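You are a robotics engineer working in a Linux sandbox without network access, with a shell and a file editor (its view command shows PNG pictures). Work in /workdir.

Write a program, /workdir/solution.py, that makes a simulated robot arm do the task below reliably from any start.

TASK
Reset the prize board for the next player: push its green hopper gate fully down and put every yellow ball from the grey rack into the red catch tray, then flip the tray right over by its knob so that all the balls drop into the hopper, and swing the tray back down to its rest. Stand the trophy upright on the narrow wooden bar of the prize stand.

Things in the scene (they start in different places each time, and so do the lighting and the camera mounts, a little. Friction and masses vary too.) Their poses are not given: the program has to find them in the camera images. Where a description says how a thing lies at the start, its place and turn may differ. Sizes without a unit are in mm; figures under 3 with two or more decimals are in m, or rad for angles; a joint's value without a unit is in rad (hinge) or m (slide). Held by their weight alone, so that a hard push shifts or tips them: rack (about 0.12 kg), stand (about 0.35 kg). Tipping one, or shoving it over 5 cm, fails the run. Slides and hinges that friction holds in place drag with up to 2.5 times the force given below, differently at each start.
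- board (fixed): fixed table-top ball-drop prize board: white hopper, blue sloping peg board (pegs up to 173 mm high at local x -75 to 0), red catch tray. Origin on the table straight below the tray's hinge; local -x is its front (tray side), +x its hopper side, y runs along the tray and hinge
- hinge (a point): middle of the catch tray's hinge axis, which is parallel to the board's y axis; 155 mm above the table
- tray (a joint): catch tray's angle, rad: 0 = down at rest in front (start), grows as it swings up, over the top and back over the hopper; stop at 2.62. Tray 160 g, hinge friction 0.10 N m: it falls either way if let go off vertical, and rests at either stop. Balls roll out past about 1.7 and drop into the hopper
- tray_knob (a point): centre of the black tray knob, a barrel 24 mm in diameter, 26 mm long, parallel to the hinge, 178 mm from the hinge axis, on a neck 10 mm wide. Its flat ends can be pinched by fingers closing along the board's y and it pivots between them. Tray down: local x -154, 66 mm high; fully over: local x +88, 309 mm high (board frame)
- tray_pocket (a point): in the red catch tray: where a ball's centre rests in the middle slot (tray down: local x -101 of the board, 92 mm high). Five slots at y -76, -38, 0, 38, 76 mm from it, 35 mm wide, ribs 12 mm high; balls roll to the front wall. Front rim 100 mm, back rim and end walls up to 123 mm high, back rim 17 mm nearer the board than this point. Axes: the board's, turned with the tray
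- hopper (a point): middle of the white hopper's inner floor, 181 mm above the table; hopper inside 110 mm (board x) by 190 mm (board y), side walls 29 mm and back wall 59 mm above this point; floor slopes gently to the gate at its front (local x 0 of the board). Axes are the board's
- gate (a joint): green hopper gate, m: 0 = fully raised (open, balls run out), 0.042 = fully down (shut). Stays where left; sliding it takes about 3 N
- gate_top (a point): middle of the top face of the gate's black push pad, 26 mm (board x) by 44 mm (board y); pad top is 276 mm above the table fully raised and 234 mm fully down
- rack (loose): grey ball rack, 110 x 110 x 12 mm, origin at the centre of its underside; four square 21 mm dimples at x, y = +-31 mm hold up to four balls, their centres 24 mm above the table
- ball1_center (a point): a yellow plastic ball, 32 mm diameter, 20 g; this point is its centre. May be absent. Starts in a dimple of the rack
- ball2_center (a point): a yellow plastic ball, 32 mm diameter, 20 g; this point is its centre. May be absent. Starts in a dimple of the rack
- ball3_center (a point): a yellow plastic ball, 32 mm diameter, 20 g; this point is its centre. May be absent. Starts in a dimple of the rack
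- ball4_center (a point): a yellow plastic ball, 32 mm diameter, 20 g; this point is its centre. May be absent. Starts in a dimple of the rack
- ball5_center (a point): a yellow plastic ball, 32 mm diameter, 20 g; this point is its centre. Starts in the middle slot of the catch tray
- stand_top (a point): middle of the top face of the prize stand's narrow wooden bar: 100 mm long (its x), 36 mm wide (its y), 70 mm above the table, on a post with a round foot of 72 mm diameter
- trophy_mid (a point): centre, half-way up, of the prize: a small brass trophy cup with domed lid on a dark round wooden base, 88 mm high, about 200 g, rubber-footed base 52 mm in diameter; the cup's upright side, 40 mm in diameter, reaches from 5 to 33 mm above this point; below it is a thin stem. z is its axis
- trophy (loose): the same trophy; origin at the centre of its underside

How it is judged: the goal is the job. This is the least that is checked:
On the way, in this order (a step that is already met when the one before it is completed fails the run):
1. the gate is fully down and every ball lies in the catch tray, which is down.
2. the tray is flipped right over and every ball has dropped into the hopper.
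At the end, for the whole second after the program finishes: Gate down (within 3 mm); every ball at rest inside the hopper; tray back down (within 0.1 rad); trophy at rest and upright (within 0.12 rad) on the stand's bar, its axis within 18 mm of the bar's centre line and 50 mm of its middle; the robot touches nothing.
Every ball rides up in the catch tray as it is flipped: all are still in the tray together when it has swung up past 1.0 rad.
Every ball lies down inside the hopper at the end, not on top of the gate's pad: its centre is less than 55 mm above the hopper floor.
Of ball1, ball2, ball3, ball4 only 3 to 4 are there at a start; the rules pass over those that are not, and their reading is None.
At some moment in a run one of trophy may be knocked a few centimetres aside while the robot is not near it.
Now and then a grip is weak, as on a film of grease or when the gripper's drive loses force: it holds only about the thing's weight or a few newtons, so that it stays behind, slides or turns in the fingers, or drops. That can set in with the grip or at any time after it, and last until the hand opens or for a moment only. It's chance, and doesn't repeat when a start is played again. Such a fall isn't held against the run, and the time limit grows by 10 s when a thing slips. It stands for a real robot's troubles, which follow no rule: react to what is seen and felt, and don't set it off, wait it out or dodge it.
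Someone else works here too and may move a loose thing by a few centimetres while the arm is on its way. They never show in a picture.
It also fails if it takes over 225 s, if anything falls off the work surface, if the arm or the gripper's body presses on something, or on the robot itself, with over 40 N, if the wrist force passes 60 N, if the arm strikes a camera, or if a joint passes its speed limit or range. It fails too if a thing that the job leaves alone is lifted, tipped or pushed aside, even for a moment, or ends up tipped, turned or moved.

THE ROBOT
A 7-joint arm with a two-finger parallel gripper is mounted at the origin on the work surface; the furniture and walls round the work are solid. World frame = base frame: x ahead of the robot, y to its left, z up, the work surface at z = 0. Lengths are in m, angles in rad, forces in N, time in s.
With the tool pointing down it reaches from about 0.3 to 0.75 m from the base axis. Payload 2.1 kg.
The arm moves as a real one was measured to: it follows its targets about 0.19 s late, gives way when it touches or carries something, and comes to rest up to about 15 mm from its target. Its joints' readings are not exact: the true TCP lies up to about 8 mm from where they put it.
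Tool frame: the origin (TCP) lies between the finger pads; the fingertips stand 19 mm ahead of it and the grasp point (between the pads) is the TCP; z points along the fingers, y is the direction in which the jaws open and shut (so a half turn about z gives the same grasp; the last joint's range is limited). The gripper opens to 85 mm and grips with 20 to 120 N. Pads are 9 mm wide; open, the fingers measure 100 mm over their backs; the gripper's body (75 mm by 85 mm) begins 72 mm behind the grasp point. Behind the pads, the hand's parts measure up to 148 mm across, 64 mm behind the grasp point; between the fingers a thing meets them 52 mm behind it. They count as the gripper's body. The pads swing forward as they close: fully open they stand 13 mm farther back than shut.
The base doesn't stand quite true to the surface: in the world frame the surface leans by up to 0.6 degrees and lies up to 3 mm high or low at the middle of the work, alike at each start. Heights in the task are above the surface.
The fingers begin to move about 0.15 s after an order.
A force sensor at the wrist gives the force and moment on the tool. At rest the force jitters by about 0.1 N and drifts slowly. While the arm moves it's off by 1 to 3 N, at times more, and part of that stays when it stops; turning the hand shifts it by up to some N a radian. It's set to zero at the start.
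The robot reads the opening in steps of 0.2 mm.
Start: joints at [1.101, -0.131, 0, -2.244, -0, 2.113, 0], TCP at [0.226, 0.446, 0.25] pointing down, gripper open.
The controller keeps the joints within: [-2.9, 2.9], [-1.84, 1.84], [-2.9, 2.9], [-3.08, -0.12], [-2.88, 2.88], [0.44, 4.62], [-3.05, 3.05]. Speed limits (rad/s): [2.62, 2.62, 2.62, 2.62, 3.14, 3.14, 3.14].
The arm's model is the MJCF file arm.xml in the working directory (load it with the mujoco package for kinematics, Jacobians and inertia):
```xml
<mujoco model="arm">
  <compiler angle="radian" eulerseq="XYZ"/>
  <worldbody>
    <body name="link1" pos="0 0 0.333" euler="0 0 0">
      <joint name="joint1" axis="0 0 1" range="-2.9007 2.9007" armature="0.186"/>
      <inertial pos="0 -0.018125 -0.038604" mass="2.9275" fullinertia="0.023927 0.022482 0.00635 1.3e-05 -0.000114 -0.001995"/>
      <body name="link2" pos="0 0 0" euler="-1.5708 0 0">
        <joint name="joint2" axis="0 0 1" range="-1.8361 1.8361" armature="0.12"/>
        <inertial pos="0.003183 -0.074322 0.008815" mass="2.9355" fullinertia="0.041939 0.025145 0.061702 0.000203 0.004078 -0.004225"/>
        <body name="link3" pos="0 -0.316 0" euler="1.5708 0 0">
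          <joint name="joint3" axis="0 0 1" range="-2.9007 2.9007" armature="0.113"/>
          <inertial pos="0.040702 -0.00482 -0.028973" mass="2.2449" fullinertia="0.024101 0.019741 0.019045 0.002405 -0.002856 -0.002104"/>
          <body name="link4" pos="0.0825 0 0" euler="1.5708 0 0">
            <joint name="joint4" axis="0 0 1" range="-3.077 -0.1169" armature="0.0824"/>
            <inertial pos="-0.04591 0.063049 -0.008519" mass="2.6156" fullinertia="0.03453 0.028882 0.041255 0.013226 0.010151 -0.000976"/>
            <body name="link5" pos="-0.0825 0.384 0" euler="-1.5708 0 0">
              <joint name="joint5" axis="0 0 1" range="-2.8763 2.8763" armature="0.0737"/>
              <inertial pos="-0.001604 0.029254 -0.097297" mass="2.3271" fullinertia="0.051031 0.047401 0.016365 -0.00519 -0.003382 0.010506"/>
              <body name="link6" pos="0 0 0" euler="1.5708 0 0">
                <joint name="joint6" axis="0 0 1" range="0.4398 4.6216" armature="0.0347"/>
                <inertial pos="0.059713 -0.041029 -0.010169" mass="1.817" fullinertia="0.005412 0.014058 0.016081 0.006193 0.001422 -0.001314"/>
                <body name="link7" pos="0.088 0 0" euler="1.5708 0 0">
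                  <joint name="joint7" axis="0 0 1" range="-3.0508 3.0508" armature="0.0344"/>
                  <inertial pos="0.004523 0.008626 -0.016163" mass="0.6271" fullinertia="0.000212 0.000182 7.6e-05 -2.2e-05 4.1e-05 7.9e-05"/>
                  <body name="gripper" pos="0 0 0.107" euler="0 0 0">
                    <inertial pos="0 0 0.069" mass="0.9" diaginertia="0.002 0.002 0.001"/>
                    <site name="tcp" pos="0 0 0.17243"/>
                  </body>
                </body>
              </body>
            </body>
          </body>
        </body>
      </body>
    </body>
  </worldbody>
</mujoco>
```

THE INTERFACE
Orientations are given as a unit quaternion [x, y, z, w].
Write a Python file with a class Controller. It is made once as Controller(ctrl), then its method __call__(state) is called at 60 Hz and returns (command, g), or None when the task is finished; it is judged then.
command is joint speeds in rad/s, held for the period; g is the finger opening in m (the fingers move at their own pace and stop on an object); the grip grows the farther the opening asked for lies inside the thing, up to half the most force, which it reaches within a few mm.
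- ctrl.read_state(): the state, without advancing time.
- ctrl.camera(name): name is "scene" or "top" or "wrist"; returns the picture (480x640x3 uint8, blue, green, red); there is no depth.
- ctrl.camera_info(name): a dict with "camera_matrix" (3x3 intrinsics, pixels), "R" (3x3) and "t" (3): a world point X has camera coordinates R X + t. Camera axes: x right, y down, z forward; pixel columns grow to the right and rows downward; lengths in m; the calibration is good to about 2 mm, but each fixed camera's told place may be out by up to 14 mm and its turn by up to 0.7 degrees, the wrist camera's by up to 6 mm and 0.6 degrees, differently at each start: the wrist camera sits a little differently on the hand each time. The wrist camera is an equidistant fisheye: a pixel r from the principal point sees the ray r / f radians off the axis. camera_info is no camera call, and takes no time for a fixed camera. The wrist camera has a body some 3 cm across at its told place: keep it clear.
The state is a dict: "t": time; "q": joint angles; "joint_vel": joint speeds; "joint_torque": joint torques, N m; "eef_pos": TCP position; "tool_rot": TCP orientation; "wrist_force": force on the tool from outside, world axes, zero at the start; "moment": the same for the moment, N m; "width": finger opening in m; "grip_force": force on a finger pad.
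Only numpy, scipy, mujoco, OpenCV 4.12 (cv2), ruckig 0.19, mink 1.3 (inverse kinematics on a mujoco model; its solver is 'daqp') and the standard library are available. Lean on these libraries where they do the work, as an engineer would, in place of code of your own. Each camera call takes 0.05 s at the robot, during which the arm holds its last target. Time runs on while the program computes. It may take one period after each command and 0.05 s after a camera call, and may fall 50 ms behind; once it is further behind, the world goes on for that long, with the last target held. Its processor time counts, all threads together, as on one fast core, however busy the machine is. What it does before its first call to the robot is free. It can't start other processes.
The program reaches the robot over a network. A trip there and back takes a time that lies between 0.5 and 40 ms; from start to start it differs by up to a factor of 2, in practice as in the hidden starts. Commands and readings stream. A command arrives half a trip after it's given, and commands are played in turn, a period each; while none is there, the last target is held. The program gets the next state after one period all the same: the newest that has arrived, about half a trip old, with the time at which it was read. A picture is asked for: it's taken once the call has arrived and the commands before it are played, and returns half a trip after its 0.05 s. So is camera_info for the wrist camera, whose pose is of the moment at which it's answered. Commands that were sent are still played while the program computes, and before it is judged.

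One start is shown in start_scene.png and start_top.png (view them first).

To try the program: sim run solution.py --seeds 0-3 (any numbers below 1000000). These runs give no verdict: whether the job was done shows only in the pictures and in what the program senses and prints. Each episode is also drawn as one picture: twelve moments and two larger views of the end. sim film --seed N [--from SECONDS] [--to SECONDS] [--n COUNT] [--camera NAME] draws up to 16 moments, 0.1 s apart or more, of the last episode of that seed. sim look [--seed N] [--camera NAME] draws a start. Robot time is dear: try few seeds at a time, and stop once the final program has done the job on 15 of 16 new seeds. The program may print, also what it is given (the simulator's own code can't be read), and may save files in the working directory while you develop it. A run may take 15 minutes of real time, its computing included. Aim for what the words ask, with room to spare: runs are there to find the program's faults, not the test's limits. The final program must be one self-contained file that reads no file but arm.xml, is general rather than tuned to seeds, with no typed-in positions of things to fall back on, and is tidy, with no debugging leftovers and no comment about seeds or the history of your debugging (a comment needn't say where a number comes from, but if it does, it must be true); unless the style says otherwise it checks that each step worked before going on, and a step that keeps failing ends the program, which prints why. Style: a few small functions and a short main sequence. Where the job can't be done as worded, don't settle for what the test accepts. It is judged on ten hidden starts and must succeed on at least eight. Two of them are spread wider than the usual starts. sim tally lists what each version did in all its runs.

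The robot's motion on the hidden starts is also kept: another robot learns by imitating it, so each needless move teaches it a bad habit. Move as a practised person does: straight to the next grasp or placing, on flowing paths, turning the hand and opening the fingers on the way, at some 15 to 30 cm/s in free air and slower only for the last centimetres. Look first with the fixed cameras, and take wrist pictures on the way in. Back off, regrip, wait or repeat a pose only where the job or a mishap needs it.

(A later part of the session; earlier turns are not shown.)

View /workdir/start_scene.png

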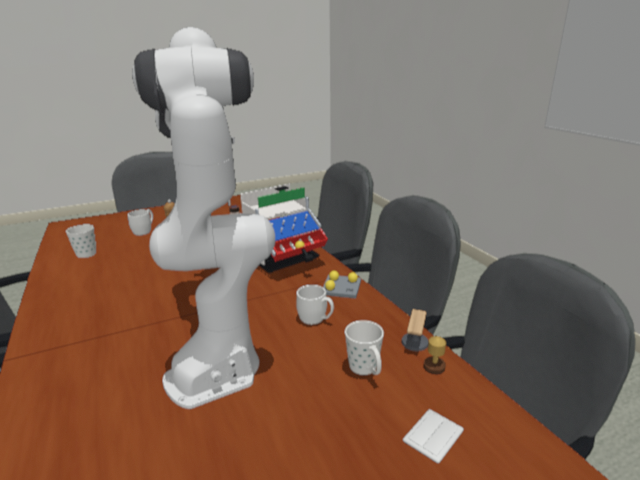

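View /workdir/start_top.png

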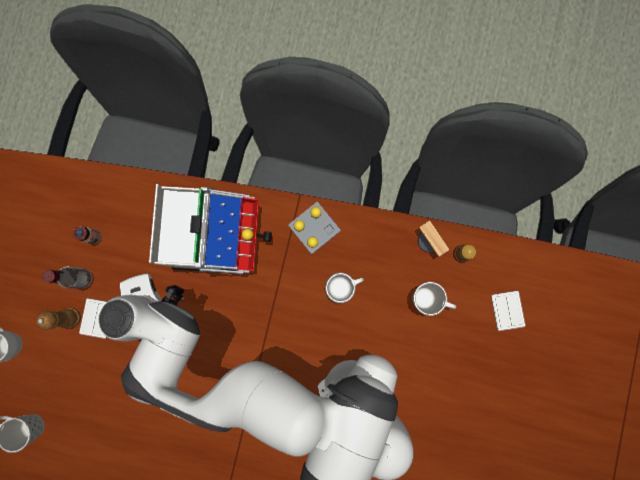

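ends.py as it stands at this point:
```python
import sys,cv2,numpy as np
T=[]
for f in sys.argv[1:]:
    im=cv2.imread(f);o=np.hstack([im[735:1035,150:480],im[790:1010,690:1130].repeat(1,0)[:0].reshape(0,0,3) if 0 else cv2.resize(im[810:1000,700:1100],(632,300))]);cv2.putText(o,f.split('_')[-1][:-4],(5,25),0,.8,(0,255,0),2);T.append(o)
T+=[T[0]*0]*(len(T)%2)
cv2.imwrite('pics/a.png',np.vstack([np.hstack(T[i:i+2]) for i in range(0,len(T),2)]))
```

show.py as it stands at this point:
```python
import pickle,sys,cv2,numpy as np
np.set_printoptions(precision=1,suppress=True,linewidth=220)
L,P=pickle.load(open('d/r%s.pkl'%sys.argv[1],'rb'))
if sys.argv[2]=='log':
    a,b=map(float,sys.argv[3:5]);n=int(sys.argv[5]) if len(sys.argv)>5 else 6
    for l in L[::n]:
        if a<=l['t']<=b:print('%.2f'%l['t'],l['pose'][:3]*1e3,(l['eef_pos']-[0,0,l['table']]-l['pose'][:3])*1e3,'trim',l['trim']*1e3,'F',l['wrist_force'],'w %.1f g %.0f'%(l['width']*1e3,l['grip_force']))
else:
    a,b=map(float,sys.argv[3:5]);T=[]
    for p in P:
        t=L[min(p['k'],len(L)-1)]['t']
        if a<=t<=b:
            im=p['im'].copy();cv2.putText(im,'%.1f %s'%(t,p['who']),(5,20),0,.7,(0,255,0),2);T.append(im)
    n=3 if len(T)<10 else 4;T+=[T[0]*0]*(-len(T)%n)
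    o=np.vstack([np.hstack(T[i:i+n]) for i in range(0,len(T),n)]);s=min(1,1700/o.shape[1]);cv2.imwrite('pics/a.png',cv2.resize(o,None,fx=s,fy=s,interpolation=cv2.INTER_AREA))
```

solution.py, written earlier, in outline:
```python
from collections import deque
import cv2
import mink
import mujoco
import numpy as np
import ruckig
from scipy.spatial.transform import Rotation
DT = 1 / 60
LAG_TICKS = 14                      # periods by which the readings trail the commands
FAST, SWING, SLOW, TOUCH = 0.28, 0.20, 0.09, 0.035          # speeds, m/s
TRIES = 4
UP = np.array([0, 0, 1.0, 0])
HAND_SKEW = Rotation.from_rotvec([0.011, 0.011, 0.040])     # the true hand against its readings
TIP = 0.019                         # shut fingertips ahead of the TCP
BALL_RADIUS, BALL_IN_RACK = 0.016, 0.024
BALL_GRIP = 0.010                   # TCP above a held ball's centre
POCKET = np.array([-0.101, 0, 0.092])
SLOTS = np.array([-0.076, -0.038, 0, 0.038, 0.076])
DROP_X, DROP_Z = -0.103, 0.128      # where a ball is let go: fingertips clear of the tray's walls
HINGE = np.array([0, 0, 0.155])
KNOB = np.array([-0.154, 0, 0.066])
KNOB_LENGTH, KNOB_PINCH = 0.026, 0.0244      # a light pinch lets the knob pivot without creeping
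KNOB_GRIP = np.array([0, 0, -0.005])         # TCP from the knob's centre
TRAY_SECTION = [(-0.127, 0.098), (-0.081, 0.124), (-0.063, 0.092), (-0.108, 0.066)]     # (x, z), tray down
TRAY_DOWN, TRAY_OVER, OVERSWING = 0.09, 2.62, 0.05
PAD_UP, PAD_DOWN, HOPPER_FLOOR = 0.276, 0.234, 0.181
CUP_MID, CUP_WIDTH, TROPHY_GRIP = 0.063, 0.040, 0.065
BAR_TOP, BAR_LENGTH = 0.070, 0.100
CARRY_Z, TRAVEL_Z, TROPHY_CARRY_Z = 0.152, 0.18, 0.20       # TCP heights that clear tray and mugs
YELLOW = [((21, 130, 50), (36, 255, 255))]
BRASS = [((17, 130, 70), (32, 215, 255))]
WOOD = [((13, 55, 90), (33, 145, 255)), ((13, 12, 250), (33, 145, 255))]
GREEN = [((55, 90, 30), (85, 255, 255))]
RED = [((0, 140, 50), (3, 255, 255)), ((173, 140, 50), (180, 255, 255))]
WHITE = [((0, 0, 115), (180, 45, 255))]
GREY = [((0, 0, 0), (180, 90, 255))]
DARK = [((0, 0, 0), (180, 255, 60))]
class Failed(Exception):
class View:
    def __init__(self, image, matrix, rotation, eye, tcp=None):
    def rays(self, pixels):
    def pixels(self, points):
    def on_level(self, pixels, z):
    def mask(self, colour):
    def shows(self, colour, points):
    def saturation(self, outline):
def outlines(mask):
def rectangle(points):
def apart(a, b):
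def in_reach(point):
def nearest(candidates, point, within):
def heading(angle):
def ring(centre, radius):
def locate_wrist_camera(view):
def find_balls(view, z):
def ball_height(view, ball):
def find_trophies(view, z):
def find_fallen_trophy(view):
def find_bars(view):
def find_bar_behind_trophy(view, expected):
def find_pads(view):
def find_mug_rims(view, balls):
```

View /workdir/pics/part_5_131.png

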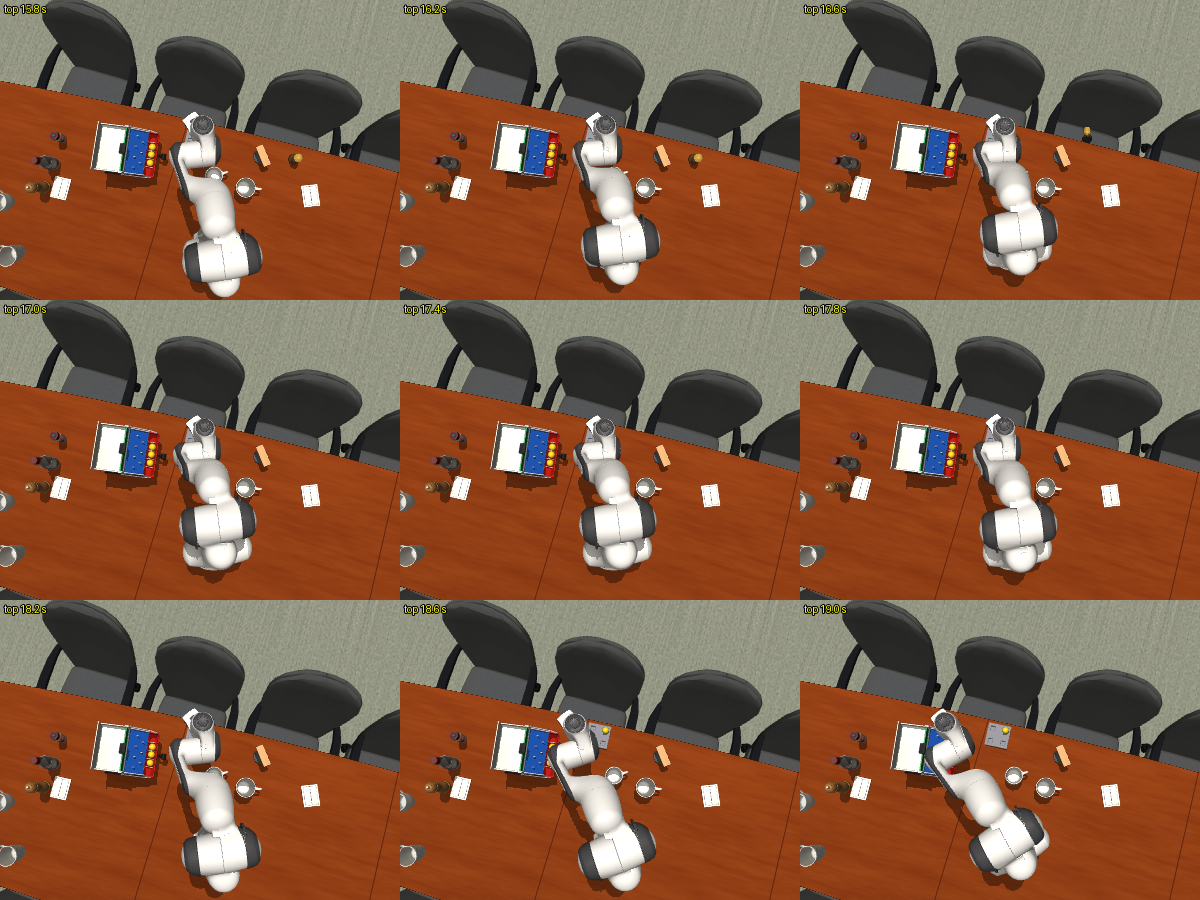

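```bash
cd /workdir && sim run solution.py --seeds 132-135 && python ends.py pics/film_*_12[89].png pics/film_*_13[0-5].png
```

View /workdir/pics/a.png

```text
seed 132: ran (45.28 s)
  peaks (forces smoothed over 0.04 s; joint_speed as a share of its limit): {'wrist_N': 17.99, 'joint_speed': 0.47}
  printed:
    3.5 s: gate shut
    9.6 s: 2 balls in the tray
    14.8 s: 3 balls in the tray
    20.5 s: 4 balls in the tray
    26.1 s: 5 balls in the tray
    31.8 s: tray flipped over
    36.1 s: tray down, 5 of 5 balls in the hopper
    43.9 s: trophy on the bar, done
seed 133: ran (45.06 s)
  peaks (forces smoothed over 0.04 s; joint_speed as a share of its limit): {'wrist_N': 15.79, 'joint_speed': 0.34}; upsets: ['trophy was moved 21 mm at 5.7 s']
  printed:
    3.8 s: gate shut
    9.6 s: 2 balls in the tray
    14.9 s: 3 balls in the tray
    20.4 s: 4 balls in the tray
    26.2 s: 5 balls in the tray
    31.8 s: tray flipped over
    36.1 s: tray down, 5 of 5 balls in the hopper
    43.7 s: trophy on the bar, done
seed 134: ran (9.56 s)
  peaks (forces smoothed over 0.04 s; joint_speed as a share of its limit): {'wrist_N': 42.16, 'joint_speed': 0.36}
  printed:
    3.8 s: gate shut
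    stopped at 8.3 s: the hand has run into something
seed 135: ran (45.64 s)
  peaks (forces smoothed over 0.04 s; joint_speed as a share of its limit): {'wrist_N': 15.54, 'joint_speed': 0.5}; upsets: ['trophy knocked at 19.1 s']
  printed:
    3.4 s: gate shut
    9.7 s: 2 balls in the tray
    15.1 s: 3 balls in the tray
    21.0 s: 4 balls in the tray
    26.9 s: 5 balls in the tray
    32.5 s: tray flipped over
    36.9 s: tray down, 5 of 5 balls in the hopper
    44.3 s: trophy on the bar, done
seed 132 drawn, picture: /workdir/pics/film_92_132.png
seed 133 drawn, picture: /workdir/pics/film_92_133.png
seed 134 drawn, picture: /workdir/pics/film_92_134.png
seed 135 drawn, picture: /workdir/pics/film_92_135.png
4 run
```

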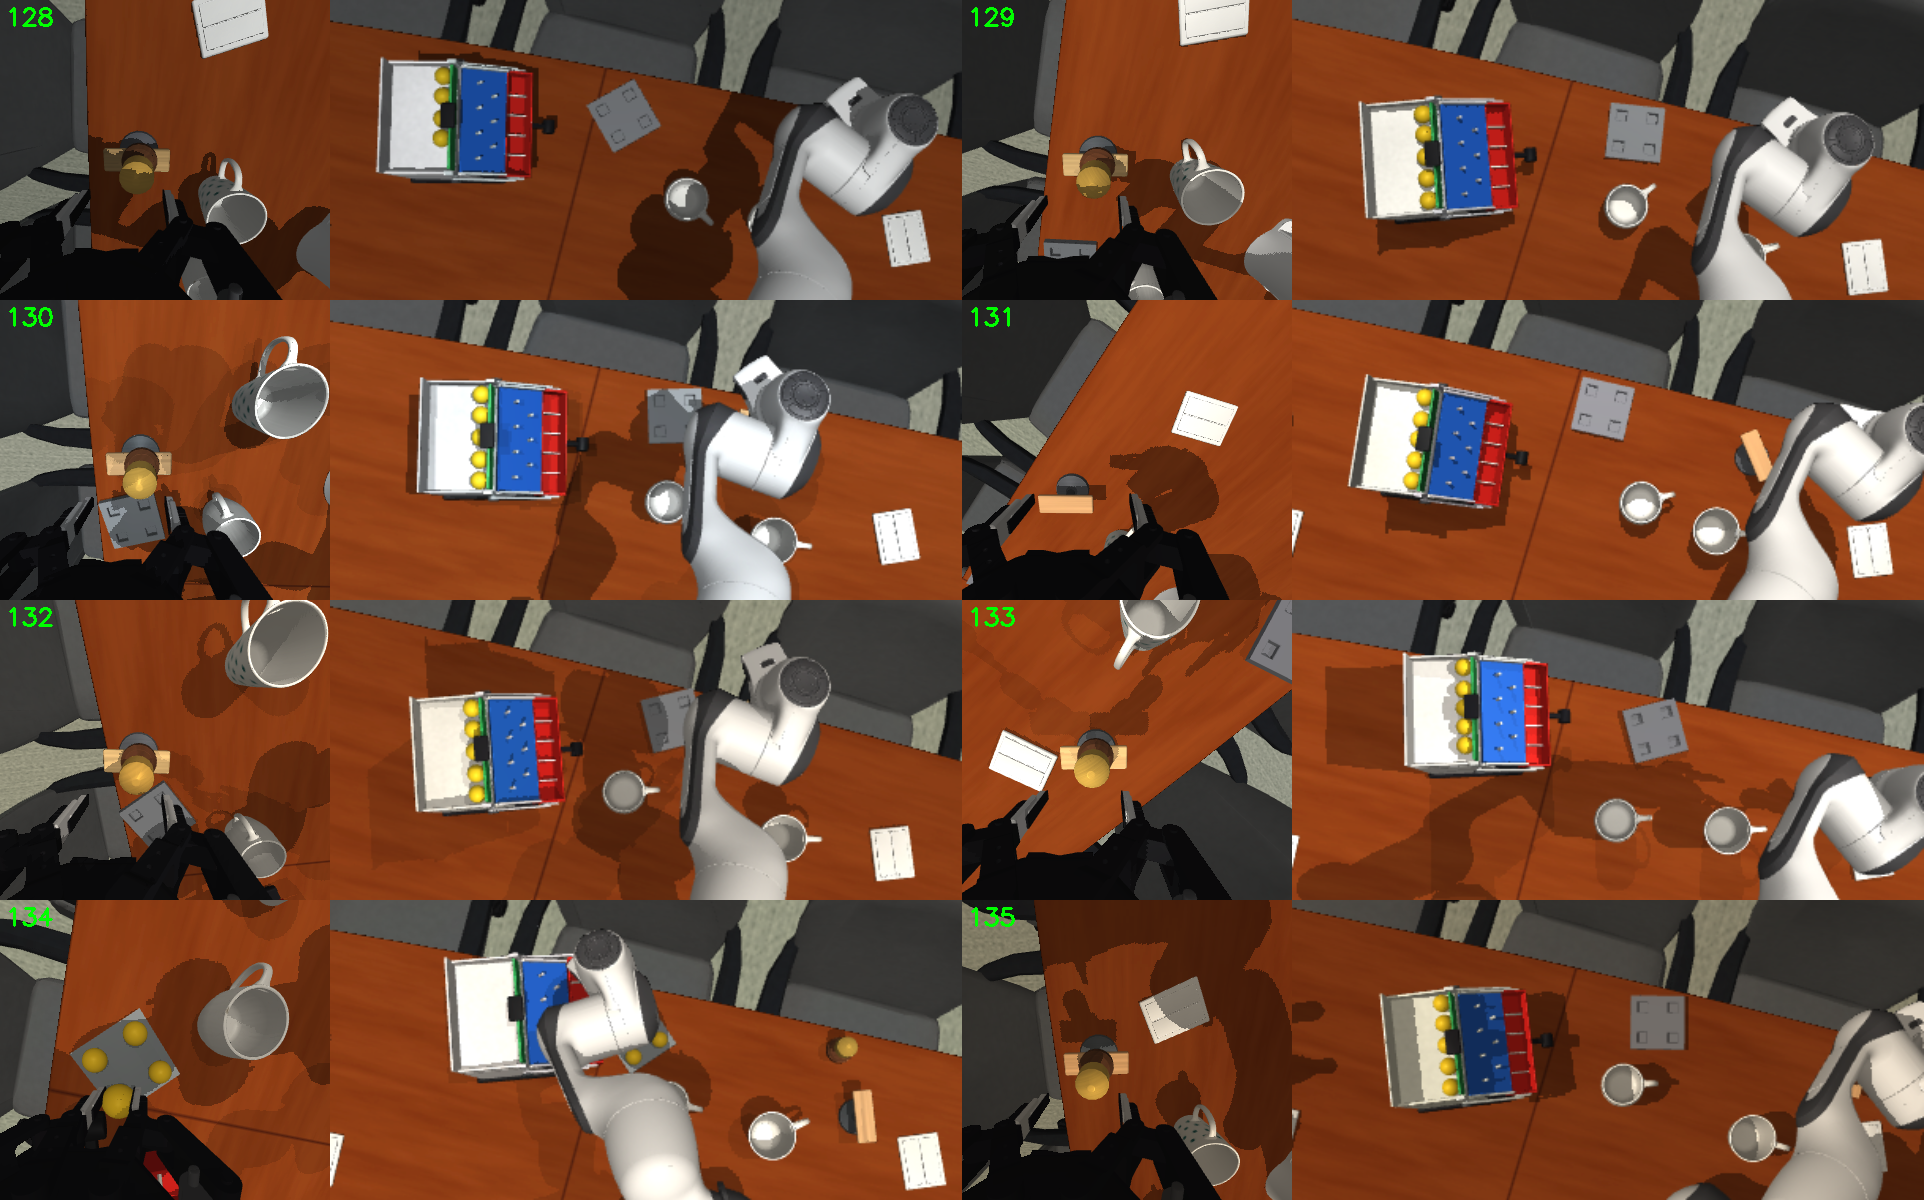

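```bash
cd /workdir && sim run dev.py --seeds 134 && id=$(ls -t d | head -1 | tr -dc 0-9) && python show.py $id log 4 10 6 && sim film --seed 134 --from 6 --to 9 --n 12 --camera scene && python - <<E
import pickle,numpy as np
from solution import *
L,P=pickle.load(open('d/r$id.pkl','rb'))
top=View(P[1]['im'],*P[1]['a']);b=Board(top);print(b.origin,b.yaw,[b.local(x) for x in b.loose_balls(top)])
for l in L[300::10]:print(round(l['t'],2),np.round(b.local(l['eef_pos'])*1e3),round(l['pose'][3]-b.yaw,2))
E
```

```text
seed 134: ran (9.56 s)
  peaks (forces smoothed over 0.04 s; joint_speed as a share of its limit): {'wrist_N': 42.16, 'joint_speed': 0.36}
  printed:
       1.7 shut_gate h=71 [ 9.4 16.5 -0. ]
    3.8 s: gate shut
    stopped at 8.3 s: the hand has run into something
    d/r738.pkl table 4.1
seed 134 drawn, picture: /workdir/pics/film_93_134.png
1 run
4.02 [481.9 298.9 237.2] [ 3.   0.5 15.7] trim [ 1.8  2.4 -0. ] F [-2.7 -2.5 13.9] w -0.0 g 7
4.12 [481.9 298.9 250.1] [3.  0.5 3. ] trim [ 1.8  2.4 -0. ] F [-2.3 -2.  10.6] w -0.0 g 5
4.22 [481.9 298.9 263.4] [  3.    0.6 -10.1] trim [ 1.8  2.4 -0. ] F [-1.2 -1.   4.5] w -0.0 g 2
4.32 [482.1 296.7 270.7] [  3.    2.9 -17. ] trim [ 1.8  2.4 -0. ] F [ 0.4  0.4 -0.6] w -0.0 g 0
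4.42 [482.8 287.5 269.4] [  3.3  12.8 -13.2] trim [ 1.8  2.4 -0. ] F [ 0.9  0.3 -0.3] w 0.0 g 0
4.52 [484.3 270.2 264. ] [ 2.5 29.8 -4.1] trim [ 1.5  2.  -0. ] F [-0.1  1.2  0.3] w 0.0 g 0
4.62 [486.  248.6 257.3] [ 2.6 46.2  4.8] trim [ 1.1  1.5 -0. ] F [ 0.7  0.7 -0.1] w 0.0 g 0
4.72 [487.2 227.1 249.2] [ 3.8 53.  10.7] trim [ 0.8  1.1 -0. ] F [1.2 1.4 0.8] w 0.0 g 0
4.82 [486.3 207.7 237.5] [ 6.9 49.5 16.5] trim [ 0.6  0.8 -0. ] F [ 1.3 -0.7  1. ] w 8.3 g 0
4.92 [482.9 191.2 221.6] [12.8 41.4 24. ] trim [ 0.4  0.6 -0. ] F [ 1.1 -0.1  1.2] w 23.4 g 0
5.02 [477.6 175.4 201.9] [18.4 34.7 32.1] trim [ 0.3  0.4 -0. ] F [0.6 0.4 0.7] w 38.4 g 0
5.12 [472.1 159.4 181.7] [21.1 31.6 36.6] trim [ 0.2  0.3 -0. ] F [ 0.3 -0.4 -0.4] w 51.6 g 0
5.28 [467.7 146.4 165.2] [16.2 19.6 21.7] trim [ 0.2  0.2 -0. ] F [-0.5 -0.2 -0.6] w 51.9 g 0
5.38 [465.7 137.7 152.3] [11.4 16.5 17.5] trim [ 0.1  0.2 -0. ] F [0.1 0.3 1.2] w 51.9 g 0
5.47 [464.9 134.9 138.4] [ 7.7 10.7 19.3] trim [ 0.1  0.1 -0. ] F [ 0.1 -0.6 -0.2] w 51.9 g 0
5.58 [464.9 134.7 121.1] [ 4.3  3.8 26.6] trim [-0.   0.2 -0. ] F [ 1.1 -0.9  0.8] w 51.9 g 0
5.67 [464.9 134.7 103.1] [ 1.5 -0.3 34.6] trim [-0.5  0.4 -0. ] F [ 0.6 -0.4  0.9] w 51.9 g 0
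5.78 [464.9 134.7  88.9] [-0.5 -1.5 35.7] trim [-0.6  0.8 -0. ] F [-0.6 -1.2  0.4] w 51.9 g 0
5.88 [464.9 134.7  77.8] [-2.1 -2.  30.9] trim [-0.2  1.2 -0. ] F [0.2 0.5 0.7] w 51.9 g 0
5.97 [464.9 134.7  68.6] [-3.1 -2.3 24.6] trim [ 0.5  1.7 -0. ] F [ 0.8  0.  -0.3] w 51.9 g 0
6.12 [464.2 134.3  59.7] [-2.1 -1.9 15.1] trim [ 1.2  2.3 -0. ] F [0.3 0.5 0.2] w 51.9 g 0
6.22 [462.6 133.5  50.9] [-0.3 -0.9 15.9] trim [ 1.9  2.9 -0. ] F [ 0.2 -0.3 -0.1] w 51.9 g 0
6.33 [462.5 133.4  42.1] [ 0.4 -0.7 18.1] trim [ 2.4  3.4 -0. ] F [-0.6  0.5 -0.3] w 51.9 g 0
6.42 [462.5 133.4  35.5] [ 0.9 -0.5 17.9] trim [ 2.5  3.7 -0. ] F [-0.6  0.4  0.5] w 51.9 g 0
6.53 [462.5 133.4  34. ] [ 1.  -0.3 11.6] trim [ 2.3  3.8 -0. ] F [ 0.5 -0.1  0.1] w 51.9 g 0
6.62 [462.5 133.4  34. ] [ 0.4 -0.3  4.6] trim [ 2.1  3.9 -0.3] F [ 0.8  0.4 -0.1] w 51.9 g 0
6.72 [462.5 133.4  34. ] [-0.2 -0.4  0.3] trim [ 2.1  3.9 -0.4] F [ 0.1  0.2 -0.2] w 51.9 g 0
6.83 [462.5 133.4  34. ] [-0.4 -0.3 -1.2] trim [ 2.1  3.9 -0.4] F [0.4 0.1 0.1] w 50.6 g 0
6.92 [462.5 133.4  34. ] [-0.2 -0.2 -1.1] trim [ 2.1  3.9 -0.4] F [0.3 0.2 0.3] w 36.1 g 0
7.03 [462.5 133.4  34. ] [-0.2 -0.  -1.1] trim [ 2.1  3.9 -0.4] F [-0.8  0.1  2.1] w 26.7 g 59
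7.12 [462.5 133.4  34.6] [-0.2 -0.  -1.7] trim [ 2.1  3.9 -0.1] F [-0.6 -0.1  1.9] w 26.7 g 59
7.22 [462.5 133.4  39.9] [-0.2  0.  -7. ] trim [2.2 3.9 0.1] F [-0.5 -0.   1.4] w 26.7 g 59
7.33 [462.5 133.4  53.8] [ -0.1   0.  -20.7] trim [2.2 3.9 0.2] F [-0.5  0.   0.6] w 26.7 g 59
7.42 [462.5 133.4  75.8] [  1.2   0.4 -40.7] trim [2.1 3.8 0.2] F [ 0.   0.6 -1.3] w 26.7 g 59
7.53 [462.5 133.4 101.7] [  3.4   1.1 -58.6] trim [1.5 3.6 0.2] F [-0.6  1.  -1.6] w 26.7 g 59
7.62 [462.9 133.8 125.7] [  3.7   0.2 -66.8] trim [0.4 3.3 0.2] F [  5.8 -12.2 -10.7] w 26.7 g 64
7.72 [466.4 137.3 142.4] [  0.5 -12.2 -65.2] trim [-0.7  4.6  0.2] F [ 1.5 -9.9 -6. ] w 26.7 g 61
7.83 [475.3 146.2 150.5] [ -8.6 -27.7 -52.1] trim [-0.7  4.6  0.2] F [ -0.1 -13.9  -7. ] w 26.7 g 62
7.92 [489. 160. 152.] [-22.2 -45.8 -34.6] trim [-0.5  3.4  0.2] F [ -2.4 -19.5  -5.6] w 26.7 g 64
8.03 [504.3 175.4 152. ] [-36.9 -63.7 -22.5] trim [-0.4  2.5  0.1] F [ -8.2 -22.8  -3.5] w 26.7 g 67
8.12 [517.4 188.5 152. ] [-48.9 -78.7 -17.7] trim [-0.3  1.8  0.1] F [-11.4 -27.9  -3.8] w 26.7 g 71
8.22 [525.4 196.5 150.5] [-55.5 -88.4 -15.7] trim [-0.2  1.3  0.1] F [-17.3 -32.4  -2.5] w 26.7 g 77
picture: /workdir/pics/part_6_134.png
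[4.81886419e-01 2.98940690e-01 8.32667268e-17] 1.6533156883313518 [array([-0.19033559,  0.0850616 ,  0.024     ]), array([-0.24461818,  0.05495606,  0.024     ]), array([-0.16086463,  0.03119362,  0.024     ]), array([-0.21456785,  0.0007883 ,  0.024     ])]
5.28 [-133.    9.  191.] -0.45
5.44 [-149.   20.  166.] -0.52
5.61 [-160.   27.  149.] -0.52
5.78 [-164.   31.  129.] -0.52
5.94 [-164.   34.  102.] -0.52
6.16 [-164.   33.   76.] -0.52
6.33 [-164.   33.   64.] -0.52
6.49 [-164.   32.   52.] -0.52
6.66 [-164.   33.   41.] -0.52
6.83 [-164.   33.   37.] -0.52
6.99 [-163.   33.   37.] -0.52
7.16 [-163.   33.   37.] -0.52
7.33 [-163.   33.   37.] -0.52
7.49 [-163.   30.   44.] -0.52
7.66 [-166.   29.   69.] -0.52
7.83 [-179.   30.  102.] -0.42
7.99 [-185.   30.  131.] -0.23
8.16 [-188.   29.  139.] -0.06
```

View /workdir/pics/part_6_134.png

```bash
cd /workdir && python show.py 738 pics 0 9; sim film --seed 134 --from 7.2 --to 8.3 --n 12 --camera wrist
```

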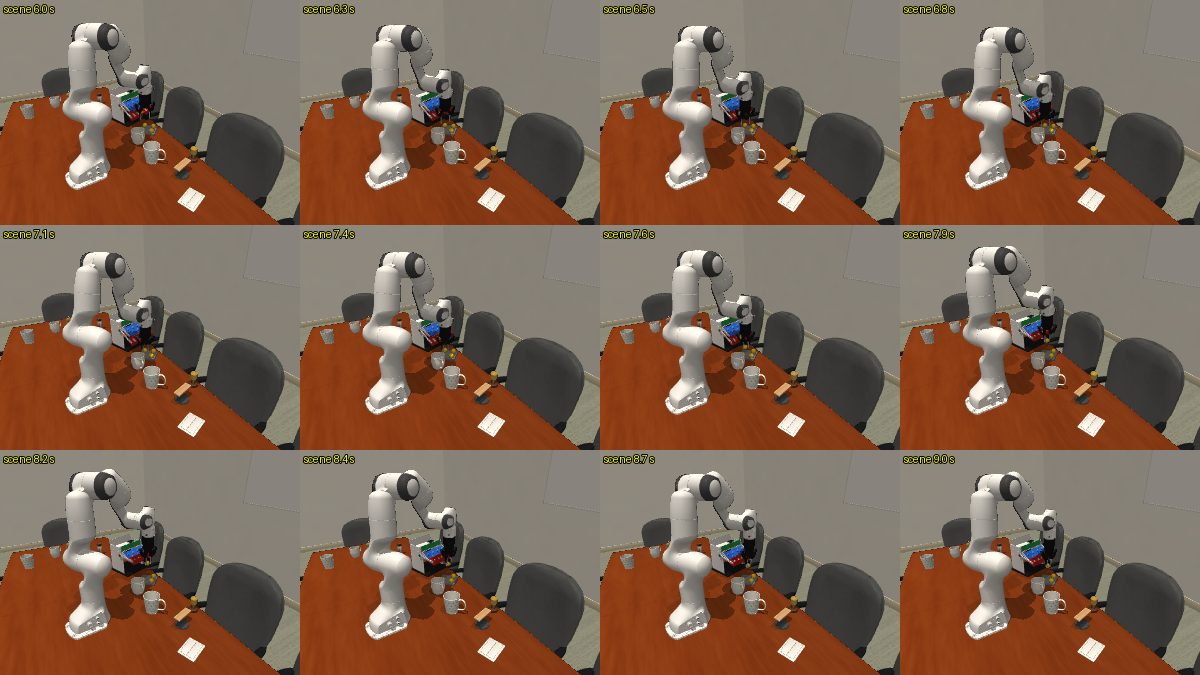

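```text
picture: /workdir/pics/part_7_134.png
```

View /workdir/pics/a.png

View /workdir/pics/part_7_134.png

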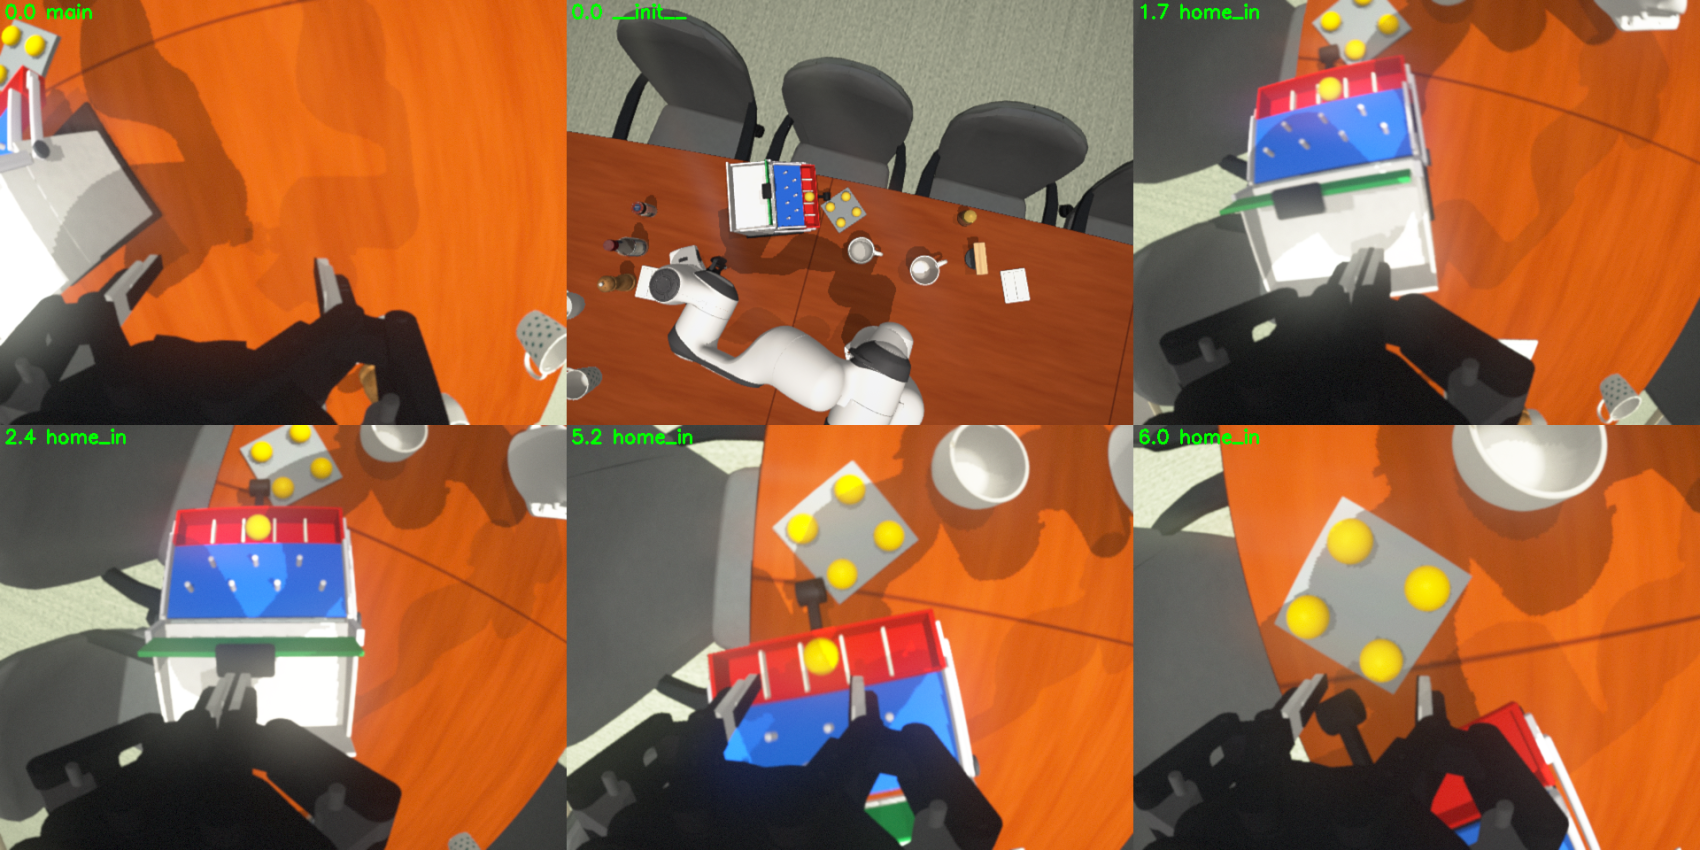

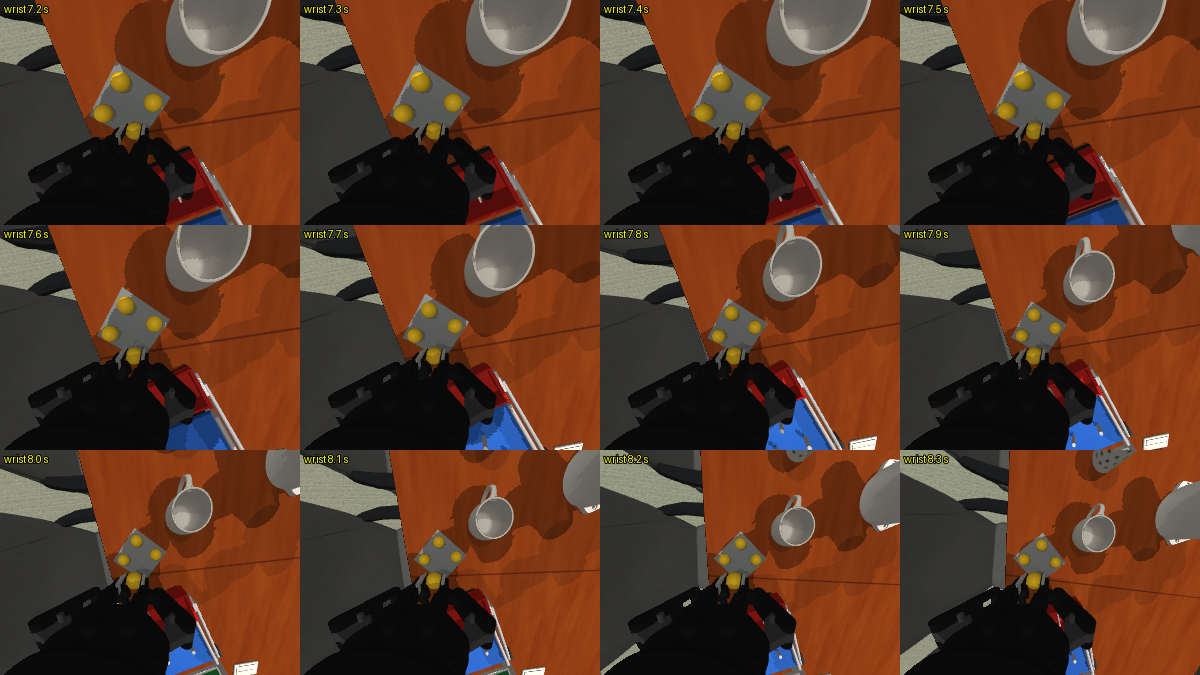

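```bash
cd /workdir && time sim look --seed 200 --camera top; python -c "
import cv2,glob,os
f=max(glob.glob('pics/*'),key=os.path.getmtime);print(f,cv2.imread(f).shape)"
```

```text
picture: /workdir/pics/look_3.png
pics/look_3.png (480, 640, 3)

real	0m2.802s
user	0m0.028s
sys	0m0.007s
```

```bash
cd /workdir && mkdir -p starts && for s in $(seq 200 259); do f=$(sim look --seed $s --camera top | sed 's/picture: //'); mv $f starts/$s.png; done; cat > dist.py <<'E'
import pickle,glob,cv2,numpy as np
from solution import *
a=pickle.load(open('d/r738.pkl','rb'))[1][1]['a']
R=[]
for f in sorted(glob.glob('starts/*.png')):
    v=View(cv2.imread(f),*a)
    try:b=Board(v)
    except Failed as e:print(f,e);continue
    B=np.array([b.local(x) for x in b.loose_balls(v)])
    cups=[c for c in find_trophies(v,CUP_MID) if apart(c,b.origin)>.2];bars=find_bars(v);m=find_mug_rims(v,b.loose_balls(v))
    if len(B)<3 or len(cups)!=1 or len(bars)!=1:print(f,'balls',len(B),'cups',len(cups),'bars',len(bars))
    if len(B):
        i=np.argmax(B[:,0]);R.append((B[i,0]*1e3,B[i,1]*1e3,apart(B,KNOB).min()*1e3,apart(b.world(KNOB),m).min()*1e3 if len(m) else -1,min(apart(x,m).min() for x in b.loose_balls(v))*1e3 if len(m) else -1,int(f[7:10])))
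np.set_printoptions(suppress=True,precision=0)
print(np.array(sorted(R,reverse=True))[:22])
R=np.array(R);print(np.sort(R[:,3])[:10],np.sort(R[:,4])[:10])
E
python dist.py
```

```text
starts/206.png balls 4 cups 0 bars 1
[[-161.   45.   46.  126.  106.  220.]
 [-171.  -44.   47.  122.  134.  203.]
 [-198.  -54.   54.  119.   81.  251.]
 [-198.    1.   44.  126.  135.  207.]
 [-217.   48.   76.  238.  148.  216.]
 [-222.  -12.   69.   87.   86.  239.]
 [-224.  -21.   73.  161.   97.  202.]
 [-229.  -72.   89.  164.  110.  241.]
 [-231.  -74.   92.   81.   93.  225.]
 [-232.  -75.   99.  169.  120.  221.]
 [-236.    5.   82.  148.   82.  258.]
 [-237.  -50.   97.  198.   87.  234.]
 [-243.   56.  101.  186.   79.  214.]
 [-255.   30.  106.  189.  110.  231.]
 [-259.   69.  106.  187.   97.  236.]
 [-260.   -1.  106.   93.   86.  235.]
 [-260.  -16.  107.  170.   84.  237.]
 [-260.  -41.  114.  123.  104.  244.]
 [-262.  -71.  110.  212.  123.  230.]
 [-263.  -13.  110.  160.   98.  249.]
 [-263.  -48.  119.  235.  157.  238.]
 [-265.   14.  112.  155.   75.  213.]]
[ 81.  87.  93. 112. 119. 121. 122. 123. 125. 126.] [59. 62. 64. 66. 75. 76. 77. 77. 78. 79.]
```

```bash
cd /workdir && python - <<'E'
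import pickle,cv2,numpy as np
from solution import *
L,P=pickle.load(open('d/r738.pkl','rb'))
print('cam in tool',P[0]['a'][2])
a=P[1]['a'];im=cv2.imread('starts/206.png');v=View(im,*a)
for o in outlines(v.mask(BRASS)):
    c,l,w,_=rectangle(v.on_level(o,CUP_MID));m=cv2.fillPoly(np.zeros((480,640),np.uint8),[o],1)>0
    print(o.mean(0).round(),c.round(3),round(l,3),round(w,3),np.median(v.hsv[m],axis=0))
cv2.imwrite('pics/a.png',cv2.resize(im[140:380,160:600],None,fx=3,fy=3))
E
```

View /workdir/pics/a.png

```text
cam in tool [-0.08124314 -0.02445888 -0.15209314]
[436. 262.] [ 0.377 -0.253  0.063] 0.037 0.031 [ 18.  158.  184.5]
[235. 250.] [0.412 0.311 0.063] 0.028 0.025 [ 24. 176. 194.]
[338. 245.] [0.424 0.022 0.063] 0.026 0.025 [ 24.  185.5 188. ]
[358. 241.] [ 0.438 -0.036  0.063] 0.026 0.023 [ 24.  185.5 191. ]
[333. 225.] [0.483 0.035 0.063] 0.025 0.023 [ 24. 185. 192.]
[353. 221.] [ 0.495 -0.025  0.063] 0.026 0.025 [ 24. 185. 188.]
```

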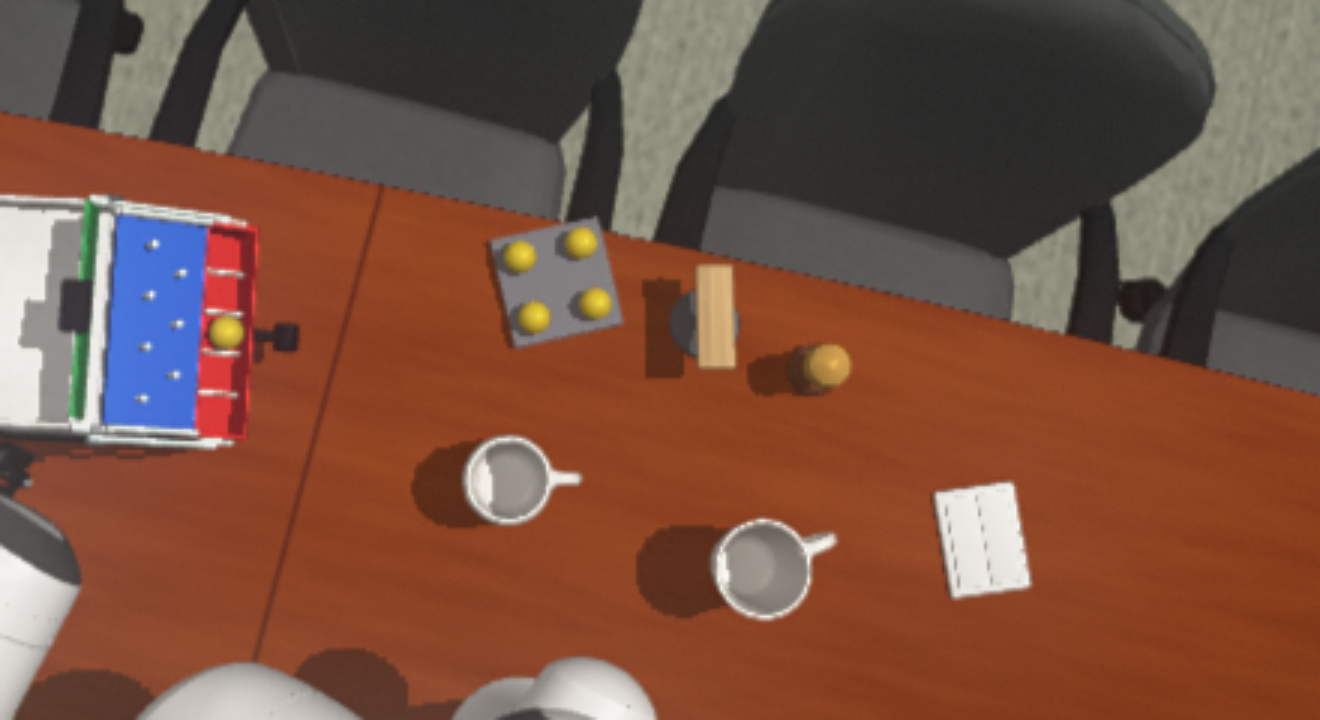

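```bash
cd /workdir && cat > hue.py <<'E'
import pickle,glob,cv2,numpy as np,solution as S
from solution import *
a=pickle.load(open('d/r738.pkl','rb'))[1][1]['a']
tops=[View(cv2.imread(f),*a) for f in sorted(glob.glob('starts/*.png'))];W=[]
for f in glob.glob('d/r*.pkl'):
    L,P=pickle.load(open(f,'rb'))
    if len(P[1]['a'])<4: tops.append(View(P[1]['im'],*P[1]['a']))
    ks=[p['k'] for p in P if p['who']=='fill_hopper']
    if ks: W+=[(f,p['who'],View(p['im'],*p['a'])) for p in P if p['k']>ks[-1] and len(p['a'])==4]
B=[Board(v) for v in tops]
base=None
for h in (17,16,15,14):
    S.BRASS=[((h,130,70),(32,215,255))];w=[];n=[];bw=[]
    for v,b in zip(tops,B):
        loose=b.loose_balls(v);n.append(len([c for c in find_trophies(v,CUP_MID) if apart(c,b.origin)>.2]))
        for o in outlines(v.mask(S.BRASS)):
            c,l,ww,_=rectangle(v.on_level(o,CUP_MID))
            if in_reach(c) and apart(c,b.origin)>.14:
                (bw if min(apart(c,x) for x in loose)<.03 else w).append((ww,l))
    w=np.array(w)*1e3
    print(h,np.bincount(n),len(w),'trophy w',np.sort(w[:,0])[[0,1,2,3,4,5,-3,-2,-1]].round(),'l',np.sort(w[:,1])[-4:].round(),'ball w',np.sort(np.array(bw)[:,0]*1e3)[-3:].round(1))
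    r=[find_trophies(v,BAR_TOP+CUP_MID if who=='stand_trophy' else CUP_MID) for f,who,v in W]
    if base is None: base=r
    d=[apart(x[0],y[0])*1e3 for x,y in zip(r,base) if len(x)==len(y)==1]
    print('   wrist',len(r),'found',sum(len(x)>0 for x in r),'lost',[(W[i][0],W[i][1]) for i in range(len(r)) if len(r[i])<len(base[i])],'gained',[(W[i][0],W[i][1]) for i in range(len(r)) if len(r[i])>len(base[i])],np.percentile(d,[50,90,100]).round(1))
E
python hue.py
```

```text
17 [ 1 83] 84 trophy w [31. 34. 34. 34. 34. 34. 40. 40. 41.] l [42. 43. 43. 43.] ball w [26.  26.1 28.4]
   wrist 53 found 32 lost [] gained [] [0. 0. 0.]
16 [ 0 84] 84 trophy w [34. 34. 34. 36. 36. 36. 40. 40. 42.] l [44. 45. 45. 45.] ball w [26.  26.1 28.4]
   wrist 53 found 31 lost [('d/r5400.pkl', 'stand_trophy')] gained [] [0.2 0.5 0.8]
15 [ 0 84] 84 trophy w [36. 36. 36. 36. 36. 36. 42. 42. 42.] l [46. 46. 46. 47.] ball w [26.  26.1 28.4]
   wrist 53 found 31 lost [('d/r5400.pkl', 'stand_trophy')] gained [] [0.3 0.6 2.1]
14 [ 0 84] 84 trophy w [36. 36. 37. 37. 37. 37. 42. 43. 43.] l [48. 48. 48. 48.] ball w [26.  26.1 28.4]
   wrist 53 found 31 lost [('d/r5400.pkl', 'stand_trophy')] gained [] [0.3 1.1 3.6]
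```

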